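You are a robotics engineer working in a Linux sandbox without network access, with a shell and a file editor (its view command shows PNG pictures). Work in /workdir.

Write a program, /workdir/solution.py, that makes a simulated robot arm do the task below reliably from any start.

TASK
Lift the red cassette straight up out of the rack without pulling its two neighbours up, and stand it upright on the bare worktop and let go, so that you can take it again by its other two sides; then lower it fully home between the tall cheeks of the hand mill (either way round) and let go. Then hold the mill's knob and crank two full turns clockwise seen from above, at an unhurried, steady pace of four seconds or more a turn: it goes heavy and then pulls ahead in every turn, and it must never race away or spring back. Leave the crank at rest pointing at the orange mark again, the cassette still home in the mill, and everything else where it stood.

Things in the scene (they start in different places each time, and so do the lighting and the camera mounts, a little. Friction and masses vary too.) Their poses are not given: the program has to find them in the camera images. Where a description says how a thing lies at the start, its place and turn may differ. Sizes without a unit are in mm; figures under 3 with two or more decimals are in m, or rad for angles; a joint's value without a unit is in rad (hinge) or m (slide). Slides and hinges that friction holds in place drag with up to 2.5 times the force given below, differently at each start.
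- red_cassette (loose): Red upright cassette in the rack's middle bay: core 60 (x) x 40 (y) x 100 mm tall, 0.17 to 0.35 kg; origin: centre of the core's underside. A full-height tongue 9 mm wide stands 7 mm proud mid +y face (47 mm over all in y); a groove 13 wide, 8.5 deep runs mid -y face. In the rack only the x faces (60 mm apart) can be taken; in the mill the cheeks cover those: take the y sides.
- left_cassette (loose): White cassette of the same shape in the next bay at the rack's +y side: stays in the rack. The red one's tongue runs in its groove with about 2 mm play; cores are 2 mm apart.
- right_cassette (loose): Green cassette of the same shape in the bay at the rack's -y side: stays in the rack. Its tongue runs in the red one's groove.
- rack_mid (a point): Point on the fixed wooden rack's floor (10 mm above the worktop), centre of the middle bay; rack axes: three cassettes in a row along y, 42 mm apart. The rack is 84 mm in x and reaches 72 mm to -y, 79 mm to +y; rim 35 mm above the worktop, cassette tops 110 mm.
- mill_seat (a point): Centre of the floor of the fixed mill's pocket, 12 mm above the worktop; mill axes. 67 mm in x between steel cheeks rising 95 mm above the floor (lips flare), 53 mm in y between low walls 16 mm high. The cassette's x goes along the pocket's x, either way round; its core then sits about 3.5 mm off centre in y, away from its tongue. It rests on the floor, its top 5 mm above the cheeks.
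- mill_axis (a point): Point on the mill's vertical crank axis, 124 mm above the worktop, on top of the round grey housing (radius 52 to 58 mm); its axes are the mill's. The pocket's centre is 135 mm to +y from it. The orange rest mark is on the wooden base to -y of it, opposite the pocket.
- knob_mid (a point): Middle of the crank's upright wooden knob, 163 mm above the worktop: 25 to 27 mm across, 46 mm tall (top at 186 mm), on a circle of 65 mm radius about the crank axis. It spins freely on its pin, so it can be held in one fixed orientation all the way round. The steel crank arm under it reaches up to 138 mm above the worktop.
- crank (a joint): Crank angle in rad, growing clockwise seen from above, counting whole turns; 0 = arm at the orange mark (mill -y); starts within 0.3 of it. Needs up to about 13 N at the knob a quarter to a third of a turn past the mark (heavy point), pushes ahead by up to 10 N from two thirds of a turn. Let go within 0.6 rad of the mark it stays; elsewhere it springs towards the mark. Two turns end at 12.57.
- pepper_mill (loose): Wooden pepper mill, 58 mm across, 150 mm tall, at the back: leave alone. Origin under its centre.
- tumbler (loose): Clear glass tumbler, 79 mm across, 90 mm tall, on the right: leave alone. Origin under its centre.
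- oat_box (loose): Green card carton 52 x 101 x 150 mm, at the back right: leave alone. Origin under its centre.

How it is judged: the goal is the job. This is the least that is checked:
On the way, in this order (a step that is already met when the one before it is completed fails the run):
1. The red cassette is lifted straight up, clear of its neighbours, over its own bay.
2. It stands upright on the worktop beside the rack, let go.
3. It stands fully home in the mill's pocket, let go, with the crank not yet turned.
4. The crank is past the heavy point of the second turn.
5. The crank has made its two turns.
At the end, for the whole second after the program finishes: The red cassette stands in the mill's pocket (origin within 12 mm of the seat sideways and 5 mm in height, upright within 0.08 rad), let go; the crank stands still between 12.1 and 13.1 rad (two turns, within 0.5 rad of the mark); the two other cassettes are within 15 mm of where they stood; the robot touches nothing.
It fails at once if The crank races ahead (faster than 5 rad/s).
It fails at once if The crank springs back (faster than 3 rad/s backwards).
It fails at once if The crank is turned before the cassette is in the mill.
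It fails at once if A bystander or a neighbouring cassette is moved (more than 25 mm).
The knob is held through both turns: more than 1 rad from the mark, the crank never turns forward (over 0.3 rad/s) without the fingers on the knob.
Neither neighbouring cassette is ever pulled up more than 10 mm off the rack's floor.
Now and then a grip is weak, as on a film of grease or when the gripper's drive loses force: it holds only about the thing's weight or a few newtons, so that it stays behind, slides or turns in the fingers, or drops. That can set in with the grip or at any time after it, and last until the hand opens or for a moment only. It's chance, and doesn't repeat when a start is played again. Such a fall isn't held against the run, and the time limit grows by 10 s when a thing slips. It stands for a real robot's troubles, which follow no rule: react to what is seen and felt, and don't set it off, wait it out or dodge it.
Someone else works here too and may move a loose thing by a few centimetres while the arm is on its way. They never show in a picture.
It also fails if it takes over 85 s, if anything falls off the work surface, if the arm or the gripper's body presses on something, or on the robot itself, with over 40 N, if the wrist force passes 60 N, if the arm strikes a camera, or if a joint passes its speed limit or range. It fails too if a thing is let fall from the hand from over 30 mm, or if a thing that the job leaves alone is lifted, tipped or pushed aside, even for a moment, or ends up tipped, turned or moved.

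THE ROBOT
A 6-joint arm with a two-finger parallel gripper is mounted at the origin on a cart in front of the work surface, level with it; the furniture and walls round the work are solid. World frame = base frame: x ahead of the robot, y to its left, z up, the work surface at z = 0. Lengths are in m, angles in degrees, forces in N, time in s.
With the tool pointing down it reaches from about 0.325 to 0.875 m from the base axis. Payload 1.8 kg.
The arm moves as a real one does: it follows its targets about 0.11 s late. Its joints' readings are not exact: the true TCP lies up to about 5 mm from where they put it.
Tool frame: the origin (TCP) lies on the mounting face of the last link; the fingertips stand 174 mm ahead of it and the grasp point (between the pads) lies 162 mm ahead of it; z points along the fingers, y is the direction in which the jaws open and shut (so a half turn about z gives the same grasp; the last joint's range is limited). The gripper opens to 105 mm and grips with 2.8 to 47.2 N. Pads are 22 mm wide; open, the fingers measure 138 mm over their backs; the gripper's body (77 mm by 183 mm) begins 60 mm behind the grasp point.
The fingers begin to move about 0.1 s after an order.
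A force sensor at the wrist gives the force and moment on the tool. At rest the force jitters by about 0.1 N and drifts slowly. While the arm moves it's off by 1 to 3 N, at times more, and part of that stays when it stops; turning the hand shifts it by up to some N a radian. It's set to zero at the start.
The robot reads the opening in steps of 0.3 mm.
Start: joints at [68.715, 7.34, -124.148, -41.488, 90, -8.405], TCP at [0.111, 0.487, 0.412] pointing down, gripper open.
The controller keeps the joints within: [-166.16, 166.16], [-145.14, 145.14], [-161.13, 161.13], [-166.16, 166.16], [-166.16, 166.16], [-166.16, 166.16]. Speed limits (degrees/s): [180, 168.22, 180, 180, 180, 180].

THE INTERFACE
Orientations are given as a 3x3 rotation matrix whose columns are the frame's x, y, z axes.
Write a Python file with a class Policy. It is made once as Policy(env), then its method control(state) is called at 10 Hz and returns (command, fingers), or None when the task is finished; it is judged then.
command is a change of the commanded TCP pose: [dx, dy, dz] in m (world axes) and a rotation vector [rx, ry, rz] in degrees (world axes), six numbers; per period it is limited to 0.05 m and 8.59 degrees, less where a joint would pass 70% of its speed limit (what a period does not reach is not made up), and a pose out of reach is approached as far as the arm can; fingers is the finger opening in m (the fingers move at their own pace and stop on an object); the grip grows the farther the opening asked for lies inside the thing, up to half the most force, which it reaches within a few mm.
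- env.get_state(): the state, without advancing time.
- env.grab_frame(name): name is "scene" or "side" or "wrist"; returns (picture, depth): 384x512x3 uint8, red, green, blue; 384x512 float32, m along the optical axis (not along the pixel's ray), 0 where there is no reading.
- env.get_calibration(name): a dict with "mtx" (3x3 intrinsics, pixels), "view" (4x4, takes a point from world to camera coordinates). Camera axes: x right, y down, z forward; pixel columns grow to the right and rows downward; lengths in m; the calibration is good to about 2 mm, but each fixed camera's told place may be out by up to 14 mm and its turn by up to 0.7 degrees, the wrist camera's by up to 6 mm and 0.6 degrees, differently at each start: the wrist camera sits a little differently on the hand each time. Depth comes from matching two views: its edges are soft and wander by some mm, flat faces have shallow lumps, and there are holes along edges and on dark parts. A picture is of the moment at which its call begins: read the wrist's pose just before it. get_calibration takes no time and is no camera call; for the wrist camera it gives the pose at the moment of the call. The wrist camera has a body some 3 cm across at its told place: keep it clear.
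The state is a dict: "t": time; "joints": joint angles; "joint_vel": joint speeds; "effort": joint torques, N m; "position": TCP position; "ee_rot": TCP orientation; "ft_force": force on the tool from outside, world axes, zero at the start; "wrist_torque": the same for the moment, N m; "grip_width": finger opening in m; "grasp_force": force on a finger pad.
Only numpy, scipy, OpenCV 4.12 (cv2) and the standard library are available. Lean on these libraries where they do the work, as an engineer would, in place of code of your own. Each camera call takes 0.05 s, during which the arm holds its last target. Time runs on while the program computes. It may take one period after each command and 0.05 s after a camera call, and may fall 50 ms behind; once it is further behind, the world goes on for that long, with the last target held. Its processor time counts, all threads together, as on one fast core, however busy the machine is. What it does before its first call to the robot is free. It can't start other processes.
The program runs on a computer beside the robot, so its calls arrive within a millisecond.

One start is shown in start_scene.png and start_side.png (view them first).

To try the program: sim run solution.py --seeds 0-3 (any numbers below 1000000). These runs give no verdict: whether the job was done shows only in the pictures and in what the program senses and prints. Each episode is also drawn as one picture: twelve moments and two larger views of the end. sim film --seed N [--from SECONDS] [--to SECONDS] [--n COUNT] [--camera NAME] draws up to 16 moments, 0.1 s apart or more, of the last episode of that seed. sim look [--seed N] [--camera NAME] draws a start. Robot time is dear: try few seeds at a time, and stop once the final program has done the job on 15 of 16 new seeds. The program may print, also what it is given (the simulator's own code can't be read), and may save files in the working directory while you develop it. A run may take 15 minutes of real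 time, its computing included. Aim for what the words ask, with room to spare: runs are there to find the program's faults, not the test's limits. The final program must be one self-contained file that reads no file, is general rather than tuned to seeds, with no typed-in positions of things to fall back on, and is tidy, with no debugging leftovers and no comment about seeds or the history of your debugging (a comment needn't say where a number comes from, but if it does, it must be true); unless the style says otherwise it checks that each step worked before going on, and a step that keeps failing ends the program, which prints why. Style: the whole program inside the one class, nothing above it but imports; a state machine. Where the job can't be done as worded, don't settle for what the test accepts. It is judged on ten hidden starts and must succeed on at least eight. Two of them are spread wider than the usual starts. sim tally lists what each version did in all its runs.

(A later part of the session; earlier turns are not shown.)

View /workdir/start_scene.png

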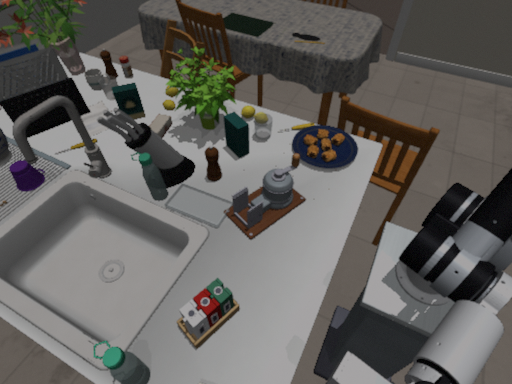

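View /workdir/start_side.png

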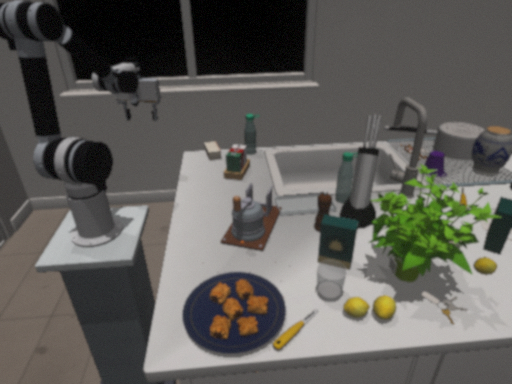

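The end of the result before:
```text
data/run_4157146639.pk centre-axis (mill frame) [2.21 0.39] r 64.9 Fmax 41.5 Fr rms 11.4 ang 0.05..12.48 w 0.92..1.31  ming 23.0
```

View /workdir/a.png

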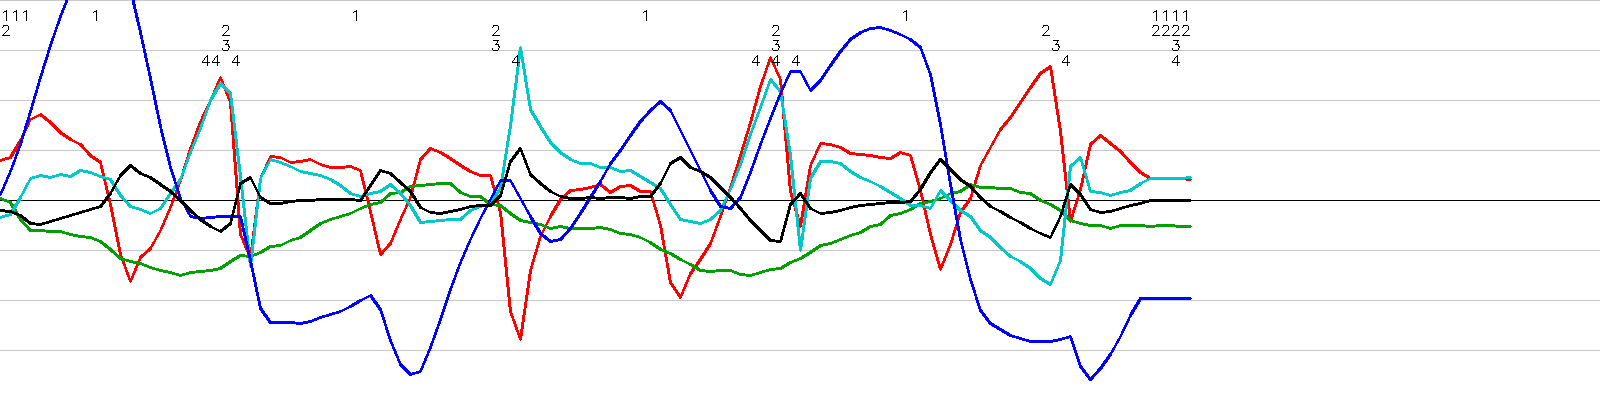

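```bash
cd /workdir; cat > kin.py <<'E'
import pickle,numpy as np,cv2
np.set_printoptions(precision=4,suppress=True,linewidth=200)
L,F,V,_=pickle.load(open('data/run_4157146639.pk','rb'))
q=np.radians([l[1]['joints'] for l in L]);p=np.array([l[1]['position'] for l in L]);R=np.array([l[1]['ee_rot'] for l in L])
r=p[:,0]*np.cos(q[:,0])+p[:,1]*np.sin(q[:,0]);s=-p[:,0]*np.sin(q[:,0])+p[:,1]*np.cos(q[:,0])
a=q[:,1];b=q[:,1]-q[:,2];c=b+q[:,3]
A=np.c_[np.exp(1j*a),np.exp(1j*b),np.exp(1j*c),np.ones(len(a))]
k=np.linalg.lstsq(A,p[:,2]+1j*r,rcond=None)[0];print(k,abs(A@k-p[:,2]-1j*r).max(),np.degrees(c).mean())
print(np.polyfit(np.cos(q[:,4]),s,1))
cv2.imwrite('a.png',np.vstack([np.hstack([f[2]['picture'][...,::-1] for f in F[i:i+4]]) for i in (1,5,9)]))
E
python3 kin.py
```

View /workdir/a.png

```text
[0.3937-0.j     0.3212-0.j     0.2037+0.0422j 0.277 +0.j    ] 1.5761690840221975e-06 89.9666494406228
[-0.0422  0.0731]
```

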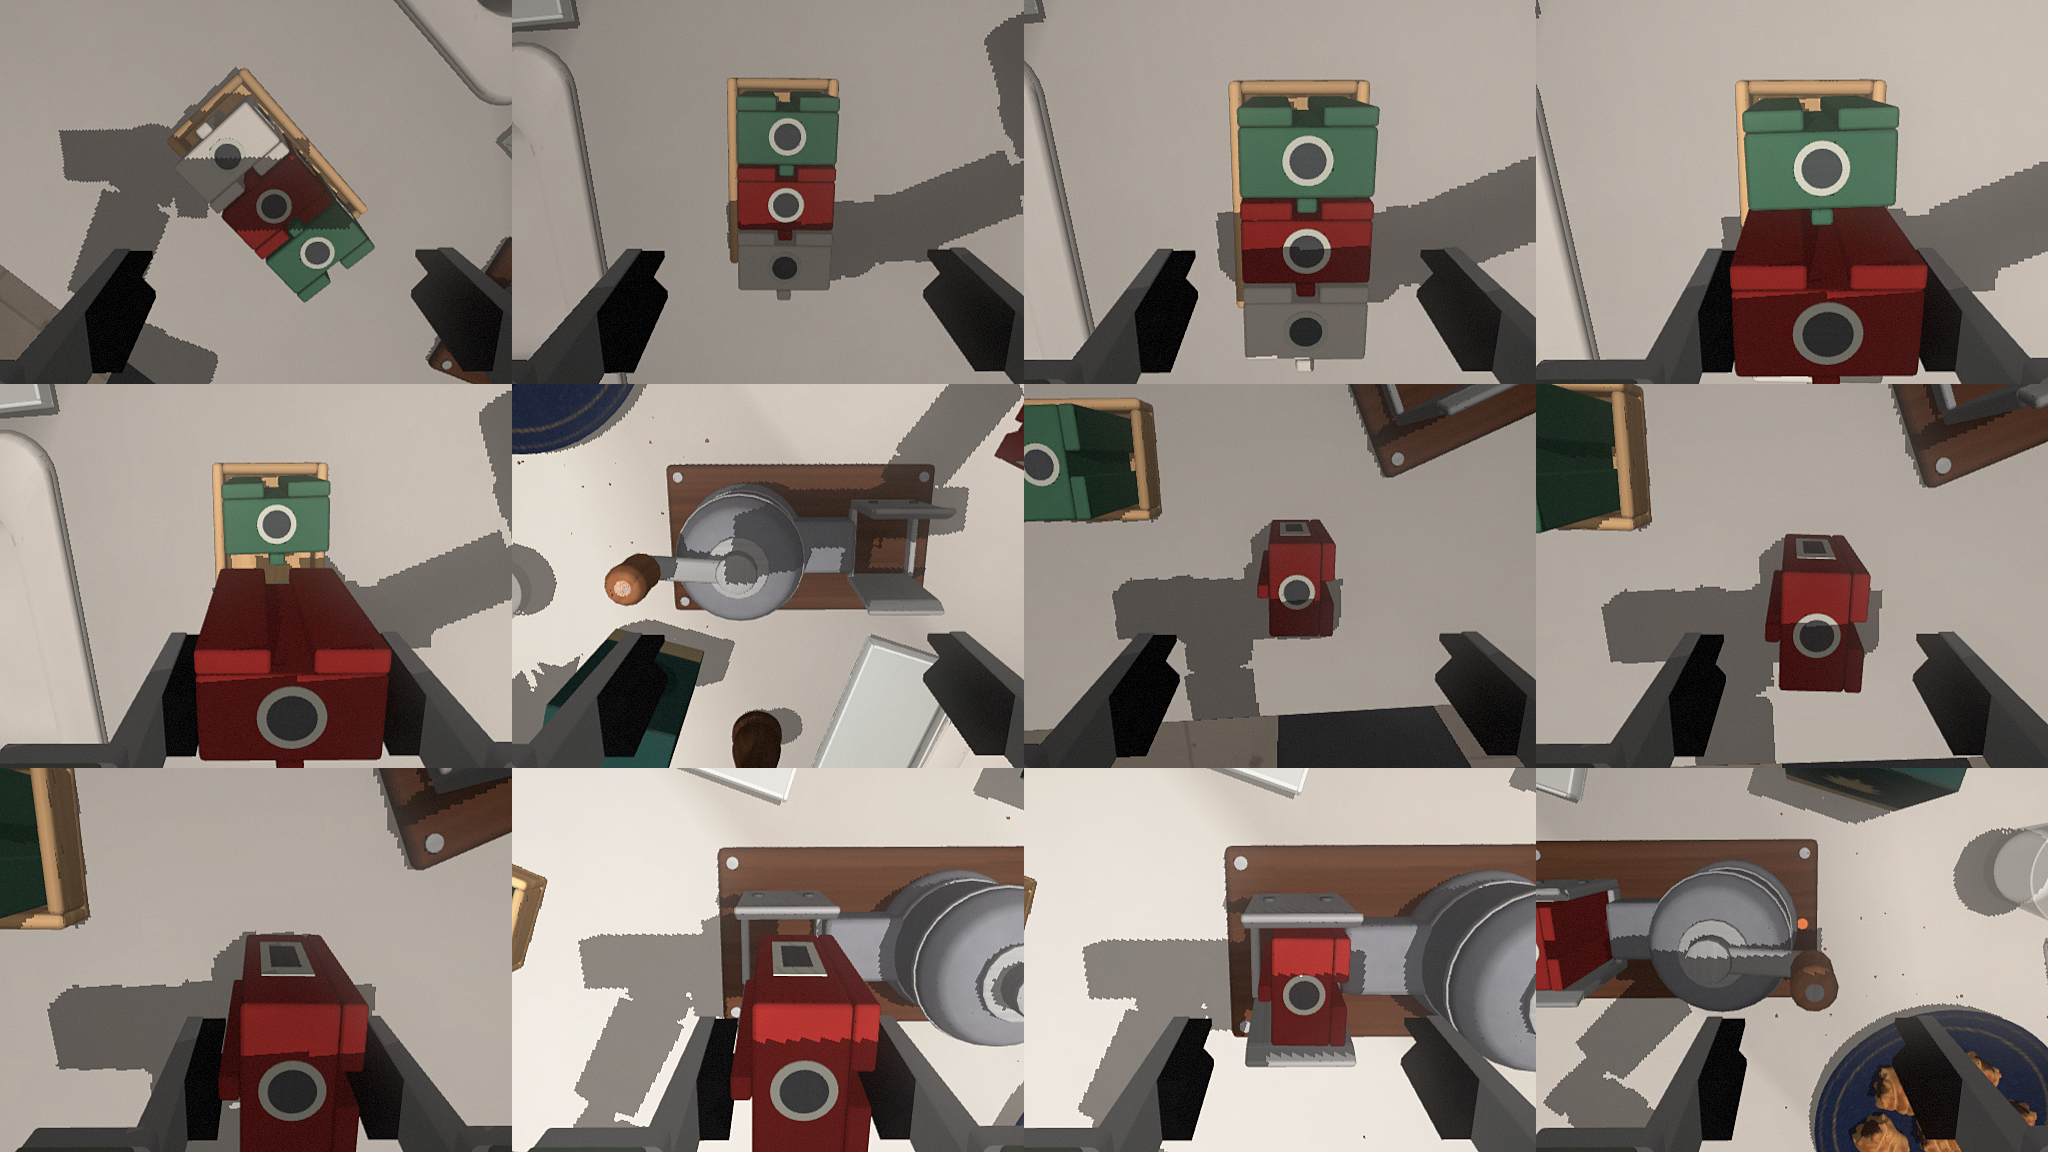

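```bash
cd /workdir; cat > solution.py <<'E'
from itertools import product
from types import SimpleNamespace

import cv2
import numpy as np
from scipy import ndimage
from scipy.spatial.transform import Rotation


class Policy:
    """Moves the red cassette from the rack into the hand mill and cranks two turns.

    A state machine: every state is a generator that yields one command per control
    period and returns the name of the next state. The usual course is

        survey, calibrate, lift_out, stand_down, measure_mill, locate,
        take_for_mill, insert, locate, take_knob, crank, check_end.

    `locate` looks at the cassette whenever it is out of the hand and chooses the next
    step from what it sees, so it is also the way back after a slip or a drop.

    Lengths are in m, angles in rad. The hand's pose is kept as its grasp point, the
    heading of the tool's x axis and its pitch about the jaw axis (0 = pointing down).
    A `z` is in the arm's frame; a `height` is above the worktop as the camera sees it.
    """

    class Failed(Exception):
        """The job cannot go on."""

    PERIOD = 0.1
    MAX_VISITS = 5

    # Arm and hand.
    GRASP_REACH = 0.162
    WRIST_REACH = 0.204
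    WRIST_LINK = 0.204
    ARM_OFFSET = 0.073
    LAST_JOINT_RANGE = np.radians(158)
    OPEN = 0.105
    FINGER_ROOM = 0.03
    FIRM_GRIP = 20.0
    TRAVEL_HEIGHT = 0.215

    # Cassettes.
    CASSETTE_X, CASSETTE_Y, CASSETTE_Z = 0.060, 0.047, 0.100
    RACK_TOP = 0.110
    RACK_GRIP_DEPTH = 0.032
    MILL_GRIP_DEPTH = 0.028
    CLEARANCE = 0.018

    # Mill.
    POCKET_OFFSET = 0.135
    POCKET_FLOOR = 0.012
    CHEEK_TOP = 0.110
    HUB_TOP = 0.1425
    KNOB_MID, KNOB_TOP, KNOB_WIDTH = 0.163, 0.186, 0.026
    CRANK_RADIUS = 0.065
    CRANK_GOAL = 4 * np.pi
    CRANK_SPEED = 2 * np.pi / 6.0
    CRANK_ACCELERATION = 2.0

    # Height map of the worktop.
    CELL = 0.005
    MAP_HALF = 1.0

    def __init__(self, env):
        self.env = env
        self.state = env.get_state()
        rot = self.state["ee_rot"]
        self.sent = (self.state["position"].copy(), rot.copy())
        self.point = self.measured_point()
        self.heading = np.arctan2(rot[1, 0], rot[0, 0])
        self.pitch = 0.0
        self.fingers = self.OPEN
        self.camera_fix = np.eye(4)
        self.map_corner = np.full(2, -self.MAP_HALF)
        self.floor = 0.0
        self.heights = self.rack = self.mill = self.spot = None
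        self.cassette = self.held = None
        self.mill_measured = self.has_stood = False
        self.crank_turned = 0.0
        self.machine = self.run()

    def control(self, state):
        self.state = state
        return next(self.machine, None)

    def run(self):
        name, visits = "survey", {}
        try:
            while name != "done":
                visits[name] = visits.get(name, 0) + 1
                if visits[name] > self.MAX_VISITS * (2 if name == "locate" else 1):
                    raise self.Failed(f"the step '{name}' keeps failing")
                self.say(name)
                name = yield from getattr(self, name)()
            self.say("done")
        except self.Failed as why:
            self.say(f"giving up: {why}")

    def say(self, text):
        print(f"{self.state['t']:5.1f} s  {text}")

    # ------------------------------------------------------------------ states

    def survey(self):
        """Find the rack and the mill roughly, and map the worktop, in the scene camera."""
        yield self.command()
        view = self.look("scene")
        self.heights = self.height_map(view)
        self.rack = self.find_red(view, self.RACK_TOP - 0.015, self.RACK_TOP + 0.015)
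        self.mill = None if self.rack is None else self.find_mill_roughly()
        return "survey" if self.mill is None else "calibrate"

    def calibrate(self):
        """Correct the wrist camera's mounting from two looks at the red cassette."""
        heading = self.reachable_heading(self.rack, self.find_rack_yaw() - np.pi / 2)
        views = []
        for turn in (heading - np.copysign(2.0, heading), heading):
            yield from self.move([*self.rack, self.TRAVEL_HEIGHT], turn)
            yield from self.wait(0.4)
            views.append(self.look())
        self.cassette = self.fit_camera(views)
        if self.cassette is None:
            self.camera_fix = np.eye(4)
            return "calibrate"
        shift = self.cassette.xy - self.rack
        self.map_corner += shift
        self.mill.axis += shift
        self.mill.pocket += shift
        self.rack = self.cassette.xy
        self.floor = self.cassette.z - self.cassette.height
        self.spot = self.find_free_spots()[0]
        return "lift_out"

    def lift_out(self):
        """Take the cassette, by its x faces if they are free, and draw it straight up."""
        by_x = self.in_rack(self.cassette) or self.can_take(self.cassette, by_x=True)
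        if not (yield from self.grip(by_x, self.RACK_GRIP_DEPTH)):
            return "locate"
        if not (yield from self.raise_load(self.carry_height(self.spot), speed=0.07)):
            return "locate"
        return "stand_down"

    def stand_down(self):
        """Stand the cassette on the free spot of the worktop and let go."""
        if (yield from self.carry(self.spot, self.heading)):
            yield from self.set_down(self.floor)
        yield from self.release()
        return "locate" if self.mill_measured else "measure_mill"

    def measure_mill(self):
        """Measure the crank axis and the pocket with the wrist camera."""
        yield from self.go_over_mill()
        found = [mill for mill in (self.find_mill(self.look()) for _ in range(3)) if mill is not None]
        if not found:
            return "measure_mill"
        self.mill = SimpleNamespace(**{key: np.mean([vars(mill)[key] for mill in found], axis=0)
                                       for key in vars(found[0])})
        self.mill_measured = True
        return "locate"

    def locate(self):
        """Look at the cassette and choose the next step from where and how it is."""
        view = yield from self.look_at_cassette()
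        found = self.find_cassette(view)
        if found is None:
            fallen = self.find_fallen(view)
            if fallen is None:
                return "search"
            self.cassette = fallen
            return "stand_up"
        self.cassette = found
        if self.in_rack(found):
            return "lift_out"
        if not self.mill_measured:
            return "measure_mill"
        if abs(found.height - self.CASSETTE_Z) < 0.004 and found.tilt < 0.05:
            self.has_stood = True
        if self.has_stood and self.is_home(found):
            return "take_knob"
        return "take_for_mill" if self.has_stood and self.can_take(found, by_x=False) else "lift_out"

    def search(self):
        """Find a cassette that is not where it was expected, in any camera."""
        yield from self.move([*self.point[:2], self.floor + 0.3])
        yield from self.wait(0.3)
        for camera in ("wrist", "scene", "side"):
            xy = self.find_red(self.look(camera), 0.02, 0.24)
            if xy is not None:
                self.cassette = SimpleNamespace(xy=xy, yaw=self.heading)
                return "locate"
        yield from self.move([*self.spot, self.point[2]], self.nearest_heading(self.spot, self.heading + np.pi / 2))
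        return "search"

    def take_for_mill(self):
        """Take the cassette by its tongue and groove sides and lift it above the cheeks."""
        if not (yield from self.grip(False, self.MILL_GRIP_DEPTH)):
            return "locate"
        if not (yield from self.raise_load(self.carry_height(self.mill.pocket), speed=0.15)):
            return "locate"
        return "insert"

    def insert(self):
        """Lower the cassette between the cheeks until it rests on the pocket's floor."""
        mill = self.mill
        heading = self.nearest_heading(mill.pocket, mill.yaw)
        if (yield from self.carry(mill.pocket, heading)):
            centred = self.point[:2].copy()
            yield from self.wait(0.2)
            for shift in (0.003, -0.003, 0.0055, -0.0055, None):
                gap = yield from self.set_down(mill.floor + self.POCKET_FLOOR, speed=0.06)
                if gap < 0.006 or shift is None or not self.firm():
                    break
                self.say(f"caught {1e3 * gap:.0f} mm above the seat")
                yield from self.move(self.point + [0, 0, 0.006])
                yield from self.move([*(centred + self.turned([0, shift], mill.yaw)), self.point[2]])
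        yield from self.release()
        return "locate"

    def stand_up(self):
        """Pick up a cassette that has toppled, turn it upright and stand it on a free spot."""
        fallen = self.cassette
        to_top = yield from self.find_top_end(fallen)
        centre = np.r_[fallen.xy + self.turned([0.02, 0], to_top), fallen.z]
        lean = np.pi / 2 - np.arctan(fallen.slope * np.cos(to_top - fallen.yaw))
        heading, pitch, spot, end_heading, end_pitch = self.plan_standing_up(centre, to_top, lean, fallen.width)
        back = -self.hand_rotation(heading, pitch)[:, 2]
        self.fingers = fallen.width + self.FINGER_ROOM
        above = centre + 0.08 * back
        yield from self.move([*above[:2], self.point[2]], heading)
        yield from self.move(above, pitch=pitch)
        arrived = yield from self.move(centre, speed=0.07, stop=self.pressed(8))
        self.held = SimpleNamespace(width=fallen.width, below=0.07)
        if arrived:
            yield from self.close(fallen.width)
        high = self.carry_height(spot) + self.held.below
        if self.holding():
            yield from self.move([*self.point[:2], high], pitch=0.0, stop=self.lost)
        if self.holding():
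            yield from self.move([*spot, high], end_heading, stop=self.lost)
        if self.holding():
            yield from self.move(self.point, pitch=end_pitch, stop=self.lost)
        if self.holding():
            yield from self.lower_until_supported(self.floor + self.held.below, margin=0.008)
        yield from self.release()
        return "locate"

    def take_knob(self):
        """Close the fingers on the knob, with the jaws square to the crank's heavy stretch."""
        mill = self.mill
        self.fingers = self.KNOB_WIDTH + self.FINGER_ROOM
        yield from self.travel(mill.knob, self.reachable_heading(mill.axis, mill.yaw), self.KNOB_TOP + 0.055)
        yield from self.wait(0.3)
        knob = self.find_disc(self.look(), mill.axis, 0.09, self.KNOB_TOP)
        if knob is None:
            mill.knob = mill.axis
            return "take_knob"
        mill.knob = knob
        self.crank_turned = self.crank_angle(knob)
        yield from self.move([*knob, self.point[2] - 0.025])
        if (yield from self.move([*knob, mill.floor + self.KNOB_MID], speed=0.08, stop=self.pressed(10))):
            yield from self.wait(0.3)
            yield from self.close(self.KNOB_WIDTH)
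            self.held = SimpleNamespace(width=self.KNOB_WIDTH)
            if self.holding():
                return "crank"
        yield from self.let_go_of_knob()
        return "take_knob"

    def crank(self):
        """Carry the knob round at an even pace, refining the axis from the path it forces.

        With a weak grip the jaws are kept square to the knob's way, so that they push it
        rather than drag it, until the next mark, where it is safe to take it afresh.
        """
        centre, doubt = self.mill.axis.copy(), 0.002 ** 2 * np.eye(2)
        angle = self.crank_angle(self.measured_point()[:2])
        goal, speed, weak = self.CRANK_GOAL, 0.0, False
        while angle < goal and self.on_knob():
            if not weak and not self.firm():
                self.say("the grip on the knob is weak")
                weak = True
                goal = min(goal, 2 * np.pi * np.ceil((angle - 0.45) / (2 * np.pi)))
            cruise = self.CRANK_SPEED if not weak or self.square_jaws(angle) else 0.0
            change = self.CRANK_ACCELERATION * self.PERIOD
            braking = np.sqrt(2 * self.CRANK_ACCELERATION * max(goal - angle, 0))
            speed = min(np.clip(cruise, speed - 2 * change, speed + change), braking)
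            angle += speed * self.PERIOD
            arm = self.measured_point()[:2] - centre
            radius = np.linalg.norm(arm)
            arm /= radius
            gain = doubt @ arm / (arm @ doubt @ arm + 0.001 ** 2)
            centre += gain * (radius - self.CRANK_RADIUS)
            doubt += 0.0001 ** 2 * np.eye(2) - np.outer(gain, arm @ doubt)
            self.point[:2] = centre + self.turned([0, -self.CRANK_RADIUS], self.mill.yaw - angle)
            self.crank_turned = angle
            yield self.command()
        yield from self.wait(0.3)
        self.mill.knob = self.point[:2].copy()
        yield from self.let_go_of_knob()
        return "check_end" if angle > self.CRANK_GOAL - 0.5 else "take_knob"

    def check_end(self):
        """See that the crank rests at the mark and the cassette is still home."""
        yield from self.go_over_mill()
        view = self.look()
        knob, found = self.find_disc(view, self.mill.axis, 0.09, self.KNOB_TOP), self.find_cassette(view)
        if knob is None or found is None:
            return "check_end"
        self.mill.knob, self.crank_turned = knob, self.crank_angle(knob)
        self.say(f"the crank rests at {self.crank_turned:.2f} rad")
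        if not self.is_home(found):
            self.cassette = found
            return "locate"
        return "take_knob" if self.crank_turned < self.CRANK_GOAL - 0.2 else "done"

    # ------------------------------------------------------------------ handling

    def in_rack(self, found):
        return np.linalg.norm(found.xy - self.rack) < 0.015

    def is_home(self, found):
        return (np.linalg.norm(found.xy - self.mill.pocket) < 0.008 and found.tilt < 0.05
                and abs(found.height - self.POCKET_FLOOR - self.CASSETTE_Z) < 0.004)

    def can_take(self, found, by_x):
        """Whether there is room for the fingers on one pair of the cassette's sides."""
        if np.linalg.norm(found.xy - self.mill.pocket) < 0.02:
            return not by_x
        heading = self.nearest_heading(found.xy, found.yaw + by_x * np.pi / 2)
        point = np.r_[found.xy, found.z - self.RACK_GRIP_DEPTH]
        return self.hand_fits(point[None], heading, 0.0, self.CASSETTE_X if by_x else self.CASSETTE_Y)[0]

    def grip(self, by_x, depth):
        """Come down over the standing cassette and close on it; True if it is in hand."""
        width = self.CASSETTE_X if by_x else self.CASSETTE_Y
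        self.held = SimpleNamespace(width=width, below=self.CASSETTE_Z - depth, offset=np.zeros(2))
        self.fingers = width + self.FINGER_ROOM
        found = self.cassette
        for _ in range(3):
            heading = self.nearest_heading(found.xy, found.yaw + by_x * np.pi / 2)
            if np.linalg.norm(found.xy - self.point[:2]) > 0.02 or abs(heading - self.heading) > 0.3:
                yield from self.move([*found.xy, max(self.point[2], found.z + 0.03)], heading)
            yield from self.move([*found.xy, found.z + 0.03], heading)
            yield from self.wait(0.3)
            found = self.find_cassette(self.look())
            if found is None:
                return False
            self.cassette = found
            if np.linalg.norm(found.xy - self.point[:2]) < 0.004:
                break
        heading = self.nearest_heading(found.xy, found.yaw + by_x * np.pi / 2)
        point, pitch = np.r_[found.xy, found.z - depth], 0.0
        if found.tilt > 0.06:
            point[:2] -= depth * found.axis[:2]
            pitch = np.arctan2(self.turned(found.axis[:2], -heading)[0], found.axis[2])
        yield from self.move(point - (depth + 0.03) * self.hand_rotation(heading, pitch)[:, 2], heading, pitch)
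        if (yield from self.move(point, speed=0.09, stop=self.pressed(8))):
            yield from self.wait(0.3)
            yield from self.close(width)
            if self.holding():
                return True
        self.say("missed the cassette")
        yield from self.release()
        return False

    def close(self, width):
        self.fingers = width - 0.012
        for _ in range(10):
            yield self.command()
            if self.state["grasp_force"] > self.FIRM_GRIP:
                break

    def holding(self):
        return abs(self.state["grip_width"] - self.held.width) < 0.004

    def lost(self):
        return not self.holding()

    def firm(self):
        return self.holding() and self.state["grasp_force"] > self.FIRM_GRIP

    def slipping(self):
        return not self.firm()

    def inspect_load(self):
        """Measure how the cassette sits in the hand; True if it is firmly and squarely held."""
        found = self.find_cassette(self.look(level=False)) if self.holding() else None
        if found is None:
            return False
        self.held.offset = self.turned(found.xy - found.hand[:2], -self.heading)
        self.held.below = self.CASSETTE_Z - (found.z - found.hand[2])
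        return self.firm() and self.held.below < self.CASSETTE_Z - 0.014 and (found.tilt < 0.06 or self.pitch != 0)

    def raise_load(self, clear_z, speed):
        """Lift straight up until the load's underside is at clear_z; else put it back."""
        xy, support = self.point[:2].copy(), self.point[2] - self.held.below
        clear_z = max(clear_z, support + self.CLEARANCE)
        for _ in range(4):
            yield from self.move([*xy, clear_z + self.held.below], speed=speed, stop=self.slipping)
            yield self.command()
            if not self.inspect_load():
                break
            if self.pitch != 0:
                yield from self.move(self.point, pitch=0.0)
            elif self.point[2] - self.held.below > clear_z - 0.004:
                return True
        self.say("the cassette slips")
        if self.holding():
            yield from self.lower_until_supported(support + self.held.below, speed=0.07)
        yield from self.release()
        return False

    def carry(self, xy, heading):
        """Carry the load level to above xy; False if it was dropped or put down on the way."""
        underside = self.point[2] - self.held.below
        goal = xy - self.turned(self.held.offset, heading)
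        if not (yield from self.move([*goal, self.point[2]], heading, speed=0.25, stop=self.slipping)):
            self.say("the cassette slips")
            yield self.command()
            if not self.inspect_load() and self.holding() and self.sample(self.room_map(), self.point[:2]) > 0.05:
                yield from self.lower_until_supported(self.floor + self.held.below)
                return False
            if self.holding():
                yield from self.move([*self.point[:2], underside + self.held.below], stop=self.lost)
                yield from self.move([*goal, self.point[2]], heading, speed=0.25, stop=self.lost)
        self.inspect_load()
        if self.holding():
            yield from self.move([*(xy - self.turned(self.held.offset, heading)), self.point[2]])
        return self.holding()

    def set_down(self, support, speed=0.12):
        """Lower the load onto a surface; returns how far above that surface it stopped."""
        if self.firm() and not (yield from self.lower_until_supported(support + self.held.below, speed, fussy=True)):
            self.say("the cassette slips")
            self.inspect_load()
        if self.holding() and not self.held.supported:
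            yield from self.lower_until_supported(support + self.held.below, speed)
        return self.point[2] - self.held.below - support if self.holding() else 0.0

    def lower_until_supported(self, z, speed=0.12, margin=0.003, fussy=False):
        """Lower the hand to about z, creeping at the end, until the load is borne."""
        self.held.supported = False
        xy, give_up = self.point[:2].copy(), self.slipping if fussy else self.lost
        for goal, pace, newtons in ((min(z + margin, self.point[2]), speed, 6), (z - 2 * margin, 0.009, 2.5)):
            touch = self.pressed(newtons)
            if not (yield from self.move([*xy, goal], speed=pace, stop=lambda: touch() or give_up())):
                self.point[2] = self.measured_point()[2]
                self.held.supported = touch()
                return self.held.supported
            yield from self.wait(0.2)
        self.held.supported = True
        return True

    def release(self):
        """Open the fingers and rise clear of the cassette."""
        self.cassette = SimpleNamespace(xy=self.point[:2].copy(), yaw=self.cassette.yaw)
        self.fingers = self.held.width + self.FINGER_ROOM
        yield from self.wait(0.4)
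        yield from self.move([*self.point[:2], max(self.point[2] + 0.03, self.floor + self.TRAVEL_HEIGHT)], speed=0.25)
        if self.pitch != 0:
            yield from self.move(self.point, pitch=0.0)

    def look_at_cassette(self):
        """A wrist view from above where the cassette should be, or is then seen to be."""
        xy = self.cassette.xy
        heading = self.nearest_heading(xy, self.cassette.yaw)
        self.fingers = self.OPEN
        for _ in range(2):
            yield from self.travel(xy, heading, self.TRAVEL_HEIGHT)
            yield from self.wait(0.3)
            view = self.look()
            xy = self.find_red(view, 0.02, 0.24)
            if xy is None or np.linalg.norm(xy - self.point[:2]) < 0.05:
                break
            heading = self.nearest_heading(xy, heading)
        return view

    def find_top_end(self, fallen):
        """The heading in which a lying cassette's top points: that end bears the ring."""
        heading = self.nearest_heading(fallen.xy, fallen.yaw)
        yield from self.travel(fallen.xy + self.turned([0.11, 0], heading), heading, self.TRAVEL_HEIGHT)
        yield from self.wait(0.3)
        view = self.look()
        along = np.r_[self.turned([1, 0], heading), fallen.slope * np.cos(heading - fallen.yaw)]
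        along /= np.linalg.norm(along)
        end = np.r_[fallen.xy, fallen.middle] + along * self.CASSETTE_Z / 2
        with np.errstate(divide="ignore", invalid="ignore"):
            on_end = view.eye + view.rays * ((end - view.eye) @ along / (view.rays @ along))[..., None]
            patch = np.linalg.norm(on_end - end, axis=2) < 0.014
        self.say(f"end face red {self.is_red(view)[patch].mean():.2f} of {patch.sum()}")
        return heading if self.is_red(view)[patch].mean() < 0.8 else heading + np.pi

    def plan_standing_up(self, point, to_top, lean, width):
        """Hand poses, clear of everything, that take a lying cassette and stand it up."""
        spots = self.find_free_spots()[::9]
        points = np.c_[spots, np.full(len(spots), self.floor + 0.07)]
        for tilt, side in product(np.radians([45, 30, 60, 15, 0]), (1, -1)):
            heading = self.reachable_heading(point, to_top + (side < 0) * np.pi, step=2 * np.pi)
            if heading is None or not self.hand_fits(point[None], heading, side * tilt, width)[0]:
                continue
            end_pitch = side * (tilt - lean)
            for end_heading in sorted(np.radians(np.arange(-150, 210, 15)), key=lambda h: abs(h - heading)):
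                fits = self.hand_fits(points, end_heading, end_pitch, width)
                if fits.any():
                    self.say(f"plan {np.degrees([heading, side * tilt, end_heading, end_pitch])} {spots[fits.argmax()]}")
                    return heading, side * tilt, spots[fits.argmax()], end_heading, end_pitch
        raise self.Failed("the cassette has toppled where the hand has no room to right it")

    def go_over_mill(self):
        xy = self.mill.axis + self.turned([-0.045, 0.04], self.mill.yaw)
        self.fingers = self.OPEN
        yield from self.travel(xy, self.reachable_heading(xy, self.mill.yaw), 0.28)
        yield from self.wait(0.4)

    def on_knob(self):
        return self.state["grip_width"] > self.KNOB_WIDTH - 0.005

    def square_jaws(self, angle):
        """Turn the jaws after the knob's direction of travel; False while they lag too far."""
        lag = (angle - np.pi / 2 + self.heading - self.mill.yaw) % np.pi
        spare = self.LAST_JOINT_RANGE - np.radians(self.state["joints"][5])
        if not 0.7 < lag < 1.75 or spare < 0.2:
            return True
        self.heading -= min(lag - 0.7, 0.14)
        return lag < 1.0

    def let_go_of_knob(self):
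        self.fingers = self.KNOB_WIDTH + self.FINGER_ROOM
        yield from self.wait(0.4)
        yield from self.move([*self.point[:2], self.mill.floor + self.KNOB_TOP + 0.04], speed=0.2)

    # ------------------------------------------------------------------ motion

    def command(self):
        """The step from the pose last sent to the pose now wanted."""
        rot = self.hand_rotation(self.heading, self.pitch)
        tcp = self.point - self.GRASP_REACH * rot[:, 2]
        turn = Rotation.from_matrix(rot @ self.sent[1].T).as_rotvec(degrees=True)
        step = np.r_[tcp - self.sent[0], turn]
        self.sent = (tcp, rot)
        return step, self.fingers

    def wait(self, seconds):
        for _ in range(round(seconds / self.PERIOD)):
            yield self.command()

    def move(self, point, heading=None, pitch=None, speed=0.3, stop=None):
        """Move in a straight line, eased in and out; False if the test `stop` ended it early."""
        start = np.r_[self.point, self.heading, self.pitch]
        way = np.r_[point, self.heading if heading is None else heading, self.pitch if pitch is None else pitch] - start
        cruise = max(np.linalg.norm(way[:3]) / speed, np.hypot(way[3] / 1.35, way[4] / 0.8))
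        easing = min(cruise + self.PERIOD, 0.5, 0.1 + 3 * speed)
        flat, ease = (max(1, int(np.ceil(t / self.PERIOD))) for t in (cruise, easing))
        pace = np.convolve(np.ones(flat), np.hanning(ease + 2)[1:-1])
        for share in np.cumsum(pace) / np.cumsum(pace)[-1]:
            pose = start + share * way
            self.point, self.heading, self.pitch = pose[:3], pose[3], pose[4]
            yield self.command()
            if stop is not None and stop():
                return False
        return True

    def travel(self, xy, heading, height):
        """Move the empty hand to xy, never lower than the travel height."""
        if self.point[2] < self.floor + self.TRAVEL_HEIGHT - 0.005:
            yield from self.move([*self.point[:2], self.floor + self.TRAVEL_HEIGHT])
        yield from self.move([*xy, self.floor + height], heading)

    def pressed(self, newtons):
        """A test for being pushed up by so much more than now."""
        zero = self.state["ft_force"][2]
        return lambda: self.state["ft_force"][2] - zero > newtons

    def measured_point(self):
        return self.state["position"] + self.GRASP_REACH * self.state["ee_rot"][:, 2]

    # ------------------------------------------------------------------ geometry

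    @staticmethod
    def hand_rotation(heading, pitch):
        return Rotation.from_euler("ZYX", [heading, pitch, np.pi]).as_matrix()

    @staticmethod
    def half_turns(angle):
        """An angle modulo half a turn, between -pi/2 and pi/2."""
        return (angle + np.pi / 2) % np.pi - np.pi / 2

    @staticmethod
    def turned(xy, angle):
        c, s = np.cos(angle), np.sin(angle)
        return np.asarray(xy) @ np.array([[c, s], [-s, c]])

    def arm_azimuth(self, wrist):
        x, y = wrist[..., 0], wrist[..., 1]
        return np.arctan2(y, x) - np.arcsin(self.ARM_OFFSET / np.hypot(x, y))

    def reachable_heading(self, xy, wanted, step=np.pi):
        """`wanted`, or the same a step away if the last joint cannot get there."""
        options = wanted + step * np.array([0, -1, 1, -2, 2])
        return next((h for h in options if abs(self.arm_azimuth(xy) - h) < self.LAST_JOINT_RANGE), None)

    def nearest_heading(self, xy, wanted):
        return self.reachable_heading(xy, self.heading + self.half_turns(wanted - self.heading))

    def crank_angle(self, knob):
        """The crank's angle for a knob at xy, in the turn it was last known to be in."""
        x, y = self.turned(knob - self.mill.axis, -self.mill.yaw)
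        return self.crank_turned + (np.arctan2(-x, -y) - self.crank_turned + np.pi) % (2 * np.pi) - np.pi

    def hand_fits(self, points, heading, pitch, width):
        """For each grasp point, whether hand and wrist are clear there and the joints in range."""
        rot = self.hand_rotation(heading, pitch)
        wrist = points - self.WRIST_REACH * rot[:, 2]
        azimuth = self.arm_azimuth(wrist)
        across = np.c_[-np.sin(azimuth), np.cos(azimuth), np.zeros(len(points))]
        link = np.cross(rot[:, 2], across)
        square = np.linalg.norm(link, axis=1)
        link /= square[:, None]
        elbow = wrist - self.WRIST_LINK * link
        last_joint = np.arctan2(-link @ rot[:, 1] * -1, link @ rot[:, 0])
        fits = ((square > 0.55) & (abs(last_joint) < self.LAST_JOINT_RANGE)
                & (abs(azimuth - heading) < self.LAST_JOINT_RANGE) & (abs(last_joint - azimuth + heading) < 2)
                & (elbow[:, 2] > 0.12) & (np.hypot(elbow[:, 0], elbow[:, 1]) > 0.18))
        finger = (width + self.FINGER_ROOM) / 2
        shape = np.array([*product((-0.011, 0.011), (-finger - 0.01, -finger, finger, finger + 0.01), (0.012, -0.02)),
                          *product((-0.039, 0, 0.039), np.linspace(-0.092, 0.092, 9), np.linspace(-0.06, -0.16, 5)),
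                          *product((0.06, 0.092), (-0.032, 0.002), (-0.125, -0.16)),
                          *product((-0.045, 0, 0.045), (-0.045, 0, 0.045), (-0.18, -0.21, -0.25))]) @ rot.T
        parts = np.concatenate([points[:, None] + shape,
                                np.linspace(wrist, elbow, 9, axis=1) - [0, 0, 0.055]], axis=1)
        below = np.maximum(self.sample(cv2.dilate(self.heights, np.ones((3, 3))), parts[..., :2]), 0)
        return fits & (parts[..., 2] - self.floor > below + 0.003).all(axis=1)

    # ------------------------------------------------------------------ height map

    def height_map(self, view):
        """Greatest height seen in each cell of a grid over the worktop; -1 where unseen."""
        size = round(2 * self.MAP_HALF / self.CELL)
        seen = (abs(view.points[..., :2]) < self.MAP_HALF - self.CELL).all(axis=2) & (view.height < 0.3)
        seen &= np.hypot(view.points[..., 0], view.points[..., 1]) > 0.25
        cells = np.round((view.points[seen][:, :2] - self.map_corner) / self.CELL).astype(int)
        heights = np.full((size, size), -1, np.float32)
        np.maximum.at(heights, tuple(cells.T), view.height[seen])
        return np.where(heights == -1, cv2.dilate(heights, np.ones((3, 3))), heights)

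    def map_xy(self):
        return np.moveaxis(np.indices(self.heights.shape), 0, -1) * self.CELL + self.map_corner

    def sample(self, grid, xy):
        cells = np.clip(np.round((xy - self.map_corner) / self.CELL).astype(int), 0, len(grid) - 1)
        return grid[cells[..., 0], cells[..., 1]]

    def room_map(self):
        """Each cell's distance from the nearest place that is not bare worktop."""
        return ndimage.distance_transform_edt(ndimage.binary_closing(abs(self.heights) < 0.006)) * self.CELL

    def find_free_spots(self):
        """Places on bare worktop, best first: room for the hand and a short way to carry."""
        xy, room = self.map_xy(), self.room_map()
        free = (room > 0.06) & (abs(np.linalg.norm(xy, axis=2) - 0.59) < 0.2)
        if not free.any():
            raise self.Failed("there is no bare worktop to stand the cassette on")
        xy, room = xy[free], room[free]
        cost = (np.linalg.norm(xy - self.rack, axis=1) + 0.7 * np.linalg.norm(xy - self.mill.pocket, axis=1)
                + 10 * np.maximum(0.1 - room, 0))
        return xy[cost.argsort()]

    def carry_height(self, xy):
        """The z at which a cassette's underside clears everything on the way to xy."""
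        tallest = self.sample(ndimage.maximum_filter(self.heights, 15), np.linspace(self.point[:2], xy, 30)).max()
        return self.floor + max(tallest, self.RACK_TOP) + self.CLEARANCE

    def find_rack_yaw(self):
        """Rough heading of the rack's x axis, from the block of three cassette tops."""
        xy = self.map_xy()
        near = np.linalg.norm(xy - self.rack, axis=2) < 0.08
        tops = xy[self.largest(near & (abs(self.heights - self.RACK_TOP) < 0.012))]
        across = np.linalg.eigh(np.cov(tops.T))[1][:, 0]
        return self.half_turns(np.arctan2(across[1], across[0]))

    def find_mill_roughly(self):
        """Find the housing as a lone disc in the height map, then the cheeks beside it."""
        xy = self.map_xy()
        radius = np.hypot(*np.mgrid[-18:19, -18:19]) * self.CELL
        disc, moat = radius < 0.045, (radius > 0.07) & (radius < 0.09)
        score = (cv2.filter2D((abs(self.heights - 0.122) < 0.025).astype(np.float32), -1, disc / disc.sum())
                 - cv2.filter2D((self.heights > 0.08).astype(np.float32), -1, moat / moat.sum()))
        score[(abs(np.linalg.norm(xy, axis=2) - 0.6) > 0.25) | (np.linalg.norm(xy - self.rack, axis=2) < 0.13)] = 0
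        if score.max() < 0.4:
            return None
        axis = xy[self.largest(score > 0.9 * score.max())].mean(axis=0)
        walls = xy[(abs(self.heights - 0.085) < 0.035) & (np.linalg.norm(xy - axis, axis=2) < 0.19)] - axis

        def evidence(yaw):
            x, y = self.turned(walls, -yaw).T
            cheeks = (abs(y - self.POCKET_OFFSET) < 0.035) & (abs(abs(x) - 0.038) < 0.012)
            between = (abs(y - self.POCKET_OFFSET) < 0.035) & (abs(x) < 0.015)
            return np.sqrt((cheeks & (x > 0)).sum() * (cheeks & (x < 0)).sum()) - between.sum()

        yaws = np.radians(np.arange(-180, 180, 2))
        votes = ndimage.gaussian_filter1d([evidence(yaw) for yaw in yaws], 1, mode="wrap")
        if votes.max() < 5:
            return None
        yaw = yaws[votes.argmax()]
        return SimpleNamespace(axis=axis, yaw=yaw, pocket=axis + self.turned([0, self.POCKET_OFFSET], yaw))

    # ------------------------------------------------------------------ vision

    def look(self, camera="wrist", level=True):
        state = self.env.get_state()
        calibration = self.env.get_calibration(camera)
        picture, depth = self.env.grab_frame(camera)
        tool = np.eye(4)
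        tool[:3, :3], tool[:3, 3] = state["ee_rot"], state["position"]
        frame = SimpleNamespace(camera=camera, picture=picture, depth=depth, mtx=calibration["mtx"],
                                pose=np.linalg.inv(calibration["view"]), tool=tool)
        return self.unproject(frame, level)

    def unproject(self, frame, level=True):
        """World points of a frame, their heights above the worktop and their colours."""
        pose = frame.pose
        if frame.camera == "wrist":
            pose = frame.tool @ self.camera_fix @ np.linalg.inv(frame.tool) @ pose
        rows, columns = np.indices(frame.depth.shape, dtype=np.float32)
        pixels = np.dstack([columns, rows, np.ones_like(rows)])
        rays = cv2.transform(pixels, pose[:3, :3] @ np.linalg.inv(frame.mtx))
        depth = cv2.medianBlur(frame.depth, 3)
        points = rays * np.where(depth > 0, depth, np.nan)[..., None] + pose[:3, 3].astype(np.float32)
        plane = self.fit_worktop(points) if level else np.array([0.0, 0.0, self.floor])
        height = points[..., 2] - points[..., :2] @ plane[:2].astype(np.float32) - np.float32(plane[2])
        hsv = cv2.cvtColor(cv2.blur(frame.picture, (3, 3)), cv2.COLOR_RGB2HSV)
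        return SimpleNamespace(frame=frame, eye=pose[:3, 3], rays=rays, points=points,
                               plane=plane, height=height, hsv=hsv)

    def fit_worktop(self, points):
        """The plane z = a x + b y + c of the worktop, as (a, b, c)."""
        points = points[::4, ::4].reshape(-1, 3).astype(float)
        points = points[(abs(points[:, 2]) < 0.03) & (abs(np.hypot(*points[:, :2].T) - 0.6) < 0.3)]
        if len(points) < 200:
            return np.array([0.0, 0.0, self.floor])
        counts, edges = np.histogram(points[:, 2], np.arange(-0.03, 0.031, 0.003))
        plane = np.array([0.0, 0.0, edges[counts.argmax()] + 0.0015])
        design = np.c_[points[:, :2], np.ones(len(points))]
        for band in (0.005, 0.004, 0.003, 0.002, 0.002):
            near = abs(design @ plane - points[:, 2]) < band
            plane = np.linalg.lstsq(design[near], points[near, 2], rcond=None)[0]
        return plane

    def fit_camera(self, views):
        """Tilt and shift the camera on the hand so that two views agree; returns the cassette."""
        turns = views[0].frame.tool[:2, :2] - views[1].frame.tool[:2, :2]
        lean = np.linalg.solve(turns, views[0].plane[:2] - views[1].plane[:2])
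        self.camera_fix[:3, :3] = Rotation.from_rotvec([lean[1], -lean[0], 0]).as_matrix()
        first, second = (self.find_cassette(self.unproject(view.frame)) for view in views)
        if first is None or second is None:
            return None
        shift = np.linalg.solve(turns, second.xy - first.xy)
        self.camera_fix[:2, 3] = shift
        second.xy += views[1].frame.tool[:2, :2] @ shift
        return second if np.linalg.norm(shift) < 0.012 else None

    @staticmethod
    def largest(mask):
        labels, count = ndimage.label(mask)
        return labels == 1 + np.bincount(labels.ravel())[1:].argmax() if count else mask

    @staticmethod
    def is_red(view):
        hue, saturation, value = cv2.split(view.hsv)
        return ((hue <= 5) | (hue >= 172)) & (saturation > 80) & (value > 15)

    def find_red(self, view, low, high):
        """Rough xy of the largest red patch within reach between two heights, or None."""
        within = np.hypot(view.points[..., 0], view.points[..., 1]) < 0.9
        patch = self.largest(self.is_red(view) & within & (view.height > low) & (view.height < high))
        if patch.sum() < (400 if view.frame.camera == "wrist" else 25):
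            return None
        return np.median(view.points[patch][:, :2], axis=0).astype(float)

    def find_cassette(self, view):
        """Pose of the standing red cassette from the ring and outline of its top, or None."""
        red = self.largest(self.is_red(view) & ~(view.height < 0.03))
        if red.sum() < 400:
            return None
        left, upper, columns, rows = cv2.boundingRect(red.astype(np.uint8))
        crop = np.s_[upper:upper + rows, left:left + columns]
        red, points, rays = red[crop], view.points[crop].astype(float), view.rays[crop]
        z, valid = points[..., 2], np.isfinite(points[..., 2])
        filled = ndimage.binary_fill_holes(red)
        labels, count = ndimage.label(filled & ~red)
        holes = [labels == label for label in 1 + np.flatnonzero(np.bincount(labels[valid], minlength=2)[1:] > 150)]
        if not holes:
            return None
        ring = max(holes, key=lambda hole: np.nanmedian(z[hole]))
        top = np.nanmedian(z[ring])
        design = np.dstack([points[..., :2], np.ones_like(z)])
        face = ring & valid
        for _ in range(3):
            plane = np.linalg.lstsq(design[face], z[face], rcond=None)[0]
            outline = self.largest(ndimage.binary_opening(filled & (abs(z - design @ plane) < 0.003)))
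            face = ring & valid | ndimage.binary_erosion(outline, iterations=4) & valid
        normal = np.r_[-plane[:2], 1]
        flat = 1e3 * (view.eye[:2] + rays[..., :2] * ((plane[2] - normal @ view.eye) / (rays @ normal))[..., None])
        centre, radius = cv2.minEnclosingCircle(flat[ring].astype(np.float32))
        tilt = np.arctan(np.linalg.norm(plane[:2] - view.plane[:2]))
        if not 9 < radius < 14 or tilt > 0.7 or outline.sum() < 400:
            return None
        _, size, angle = cv2.minAreaRect(flat[outline].astype(np.float32))
        xy = np.array(centre) / 1e3
        return SimpleNamespace(xy=xy, z=top, height=top - view.plane @ [*xy, 1], tilt=tilt,
                               yaw=self.half_turns(np.radians(angle + (90 if size[0] < size[1] else 0))),
                               axis=normal / np.linalg.norm(normal),
                               hand=(view.frame.tool @ [0, 0, self.GRASP_REACH, 1])[:3])

    def find_fallen(self, view):
        """Pose of the red cassette lying on one of its sides, or None."""
        red = ndimage.binary_fill_holes(self.largest(self.is_red(view) & ~(view.height < 0.015)))
        points = view.points[ndimage.binary_erosion(red) & (view.height > 0.025)].astype(float)
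        if len(points) < 400:
            return None
        _, size, angle = cv2.minAreaRect((1e3 * points[:, :2]).astype(np.float32))
        yaw = np.radians(angle + (90 if size[0] < size[1] else 0))
        local = self.turned(points[:, :2], -yaw)
        low, high = np.percentile(local, [1, 99], axis=0)
        length, width = high - low
        self.say(f"fallen {length:.3f} {width:.3f}")
        if not 0.08 < length < 0.125:
            return None
        along = local[:, 0] - (low[0] + high[0]) / 2
        stations = np.array([-0.025, 0.025])
        slices = [points[abs(along - station) < 0.006, 2] for station in stations]
        if min(map(len, slices)) < 20:
            return None
        slope, top = np.polyfit(stations, [np.percentile(part, 90) for part in slices], 1)
        narrow = width < 0.052
        middle = top - (self.CASSETTE_X if narrow else self.CASSETTE_Y) / 2
        return SimpleNamespace(xy=self.turned((low + high) / 2, yaw), yaw=yaw, slope=slope, middle=middle,
                               z=max(middle, self.floor + 0.027), width=self.CASSETTE_Y if narrow else self.CASSETTE_X)

    def find_disc(self, view, near, within, height):
        """Centre of a small round top at the given height, or None."""
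        close = np.linalg.norm(view.points[..., :2] - near, axis=2) < within
        level = ndimage.binary_closing(close & (abs(view.height - height) < 0.0025))
        patch = ndimage.binary_fill_holes(self.largest(ndimage.binary_opening(level, iterations=2)))
        if patch.sum() < 100:
            return None
        rays = view.rays[patch].astype(float)
        z = np.nanmedian(view.points[patch][:, 2])
        return view.eye[:2] + (z - view.eye[2]) * (rays[:, :2] / rays[:, 2:]).mean(axis=0)

    def find_mill(self, view):
        """Crank axis, pocket and knob from a wrist view of the whole mill, or None."""
        axis = self.find_disc(view, self.mill.axis, 0.045, self.HUB_TOP)
        knob = None if axis is None else self.find_disc(view, axis, 0.09, self.KNOB_TOP)
        if knob is None:
            return None
        rims = view.points[(abs(view.height - self.CHEEK_TOP) < 0.004) & ~self.is_red(view)][:, :2] - axis
        yaw = self.mill.yaw
        for _ in range(2):
            x, y = self.turned(rims, -yaw).T
            middles = []
            for side in (-1, 1):
                rim = (abs(y - self.POCKET_OFFSET) < 0.05) & (abs(side * x - 0.04) < 0.025)
                if rim.sum() < 40:
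                    return None
                middles.append([np.median(x[rim]), np.percentile(y[rim], [3, 97]).mean()])
            across, along = np.mean(middles, axis=0)
            yaw -= np.arctan2(across, along)
        self.say(f"mill {axis} yaw {np.degrees(yaw):.1f} {np.round(middles, 4).tolist()} r {np.linalg.norm(knob - axis):.4f}")
        pocket = axis + self.turned([0, (along + self.POCKET_OFFSET) / 2], yaw)
        return SimpleNamespace(axis=axis, yaw=yaw, pocket=pocket, knob=knob, floor=view.plane @ [*pocket, 1])
E
python3 - <<'E'
s=open('/workdir/solution.py').read()
a=s.index("    def set_down(");b=s.index("    def release(")
s=s[:a]+'''    def set_down(self, support, speed=0.12):
        """Lower the load onto a surface; returns how far above that surface it stopped."""
        borne = False
        if self.firm():
            borne = yield from self.lower_until_supported(support, speed, stop=self.slipping)
        if not borne and self.holding():
            self.say("the cassette slips")
            self.inspect_load()
            yield from self.lower_until_supported(support, speed)
        return self.point[2] - self.held.below - support if self.holding() else 0.0

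    def lower_until_supported(self, support, speed=0.12, margin=0.003, stop=None):
        """Lower the load, creeping at the end, until it is borne; False if it slips first."""
        xy, z, stop = self.point[:2].copy(), support + self.held.below, stop or self.lost
        for goal, pace, newtons in ((z + margin, speed, 6), (z - 2 * margin, 0.009, 2.5)):
            touch = self.pressed(newtons)
            goal = min(goal, self.point[2])
            if not (yield from self.move([*xy, goal], speed=pace, stop=lambda: touch() or stop())):
                self.point[2] = self.measured_point()[2]
                return touch()
            yield from self.wait(0.2)
        return True

'''+s[b:]
s=s.replace("lower_until_supported(self.floor + self.held.below","lower_until_supported(self.floor").replace("lower_until_supported(support + self.held.below","lower_until_supported(support")
s=s.replace("-link @ rot[:, 1] * -1","-link @ rot[:, 1]")
open('/workdir/solution.py','w').write(s)
E
cat > t.py <<'E'
from off import *
L,F,V,_=pickle.load(open('data/run_4157146639.pk','rb'))
p=mk(L[0][1]);v=p.unproject(N(**F[0][2]));p.heights=p.height_map(v);p.rack=p.find_red(v,.095,.125);p.mill=p.find_mill_roughly();print(p.mill,p.find_free_spots()[0])
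rot=p.hand_rotation(-1.,0);az=.3;link=np.cross(rot[:,2],[-np.sin(az),np.cos(az),0]);print(link,np.arctan2(-link@rot[:,1],link@rot[:,0]))
for t,n,f,fix in F[1:]:
    p.camera_fix=fix;t0=time.time();print(n,p.find_cassette(p.unproject(N(**f))),time.time()-t0)
for xy in ([.42,.1],[.45,.15],[.5,.12]):
  for h in np.radians(range(0,360,45)):
    t0=time.time()
    try:p.plan_standing_up(np.r_[xy,.03],h,np.pi/2,.06)
    except p.Failed as e:print(e)
print(time.time()-t0)
E
python3 t.py
```

```text
namespace(axis=array([ 0.6073, -0.1429]), yaw=np.float64(0.3490658503988659), pocket=array([ 0.5611, -0.016 ])) [0.405 0.085]
[ 0.9553  0.2955 -0.    ] 1.3
calibrate namespace(xy=array([0.4876, 0.2618]), z=np.float64(0.11662742495536804), height=np.float64(0.11041298083311592), tilt=np.float64(0.0050579081386714), yaw=np.float64(-0.047515188062812186), axis=array([-0.0007, -0.0069,  1.    ]), hand=array([0.4934, 0.2611, 0.217 ])) 0.017681121826171875
calibrate namespace(xy=array([0.4978, 0.2636]), z=np.float64(0.11661122739315033), height=np.float64(0.11039634603677853), tilt=np.float64(0.006836025869397744), yaw=np.float64(-0.07502164738169537), axis=array([-0.0078, -0.0115,  0.9999]), hand=array([0.4931, 0.2609, 0.2154])) 0.015195846557617188
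take_from_rack namespace(xy=array([0.4931, 0.2608]), z=np.float64(0.11638067662715912), height=np.float64(0.11039407283548444), tilt=np.float64(0.008049296394182389), yaw=np.float64(-0.07600501961420747), axis=array([-0.0053, -0.0097,  0.9999]), hand=array([0.4941, 0.2601, 0.1476])) 0.015122175216674805
take_from_rack namespace(xy=array([0.4931, 0.2615]), z=np.float64(0.16203990578651428), height=np.float64(0.1561062557132298), tilt=np.float64(0.011423990565441055), yaw=np.float64(-0.06924005781318776), axis=array([-0.0032, -0.0131,  0.9999]), hand=array([0.493 , 0.2606, 0.1308])) 0.022021770477294922
take_from_rack namespace(xy=array([0.493 , 0.2616]), z=np.float64(0.23467593640089035), height=np.float64(0.22848593420462565), tilt=np.float64(0.012556824838199776), yaw=np.float64(-0.06203167969067103), axis=array([-0.0027, -0.0141,  0.9999]), hand=array([0.4929, 0.2607, 0.2035])) 0.023923873901367188
measure_mill None 0.009852170944213867
take_from_worktop namespace(xy=array([0.4055, 0.0855]), z=np.float64(0.10569347441196442), height=np.float64(0.10041221016854737), tilt=np.float64(0.005942897181055351), yaw=np.float64(-0.04202481515950485), axis=array([-0.0048, -0.006 ,  1.    ]), hand=array([0.4059, 0.0844, 0.2009])) 0.015524625778198242
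take_from_worktop namespace(xy=array([0.4055, 0.0855]), z=np.float64(0.10549364984035492), height=np.float64(0.10043030655029231), tilt=np.float64(0.007665204642683488), yaw=np.float64(-0.06551749124147577), axis=array([-0.0044, -0.0077,  1.    ]), hand=array([0.4067, 0.0856, 0.138 ])) 0.01958751678466797
take_from_worktop namespace(xy=array([0.4048, 0.0853]), z=np.float64(0.12162017077207565), height=np.float64(0.11671643504626845), tilt=np.float64(0.00700986492160201), yaw=np.float64(-0.0885228088439618), axis=array([-0.0028, -0.0068,  1.    ]), hand=array([0.4051, 0.0857, 0.0953])) 0.026793956756591797
insert namespace(xy=array([ 0.5506, -0.0134]), z=np.float64(0.23547779023647308), height=np.float64(0.22932804901147644), tilt=np.float64(0.008520877270413396), yaw=np.float64(0.3402049142409269), axis=array([ 0.001 , -0.0054,  1.    ]), hand=array([ 0.5507, -0.0129,  0.2092])) 0.028269052505493164
check_seat namespace(xy=array([ 0.5513, -0.014 ]), z=np.float64(0.11839732527732849), height=np.float64(0.1123634277520019), tilt=np.float64(0.004871633117697934), yaw=np.float64(0.3415607961309135), axis=array([-0.0014, -0.0026,  1.    ]), hand=array([ 0.5498, -0.0134,  0.1759])) 0.01955413818359375
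take_knob None 0.011964082717895508
check_end namespace(xy=array([ 0.5519, -0.014 ]), z=np.float64(0.11864784359931946), height=np.float64(0.1122917498428008), tilt=np.float64(0.01681597954628054), yaw=np.float64(0.34424463000895456), axis=array([ 0.0065, -0.0111,  0.9999]), hand=array([ 0.5737, -0.1067,  0.2864])) 0.015406370162963867
the cassette has toppled where the hand has no room to right it
  0.0 s  plan [-135.  -30. -135.   60.] [ 0.36 -0.15]
  0.0 s  plan [ 90.  15.  90. -75.] [0.39  0.035]
  0.0 s  plan [135.  30. 135. -60.] [0.57  0.435]
  0.0 s  plan [  0. -15.   0.  75.] [0.54 0.44]
  0.0 s  plan [-135.   15.  -75.  -75.] [0.355 0.225]
  0.0 s  plan [-90.  30. -90. -60.] [0.36  0.195]
  0.0 s  plan [135. -45. 135.  45.] [0.36  0.195]
the cassette has toppled where the hand has no room to right it
the cassette has toppled where the hand has no room to right it
the cassette has toppled where the hand has no room to right it
the cassette has toppled where the hand has no room to right it
the cassette has toppled where the hand has no room to right it
  0.0 s  plan [-135.   30. -135.  -60.] [ 0.385 -0.085]
the cassette has toppled where the hand has no room to right it
the cassette has toppled where the hand has no room to right it
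the cassette has toppled where the hand has no room to right it
the cassette has toppled where the hand has no room to right it
the cassette has toppled where the hand has no room to right it
the cassette has toppled where the hand has no room to right it
the cassette has toppled where the hand has no room to right it
the cassette has toppled where the hand has no room to right it
  0.0 s  plan [-90.  30. -90. -60.] [0.36  0.195]
the cassette has toppled where the hand has no room to right it
0.020806312561035156
```

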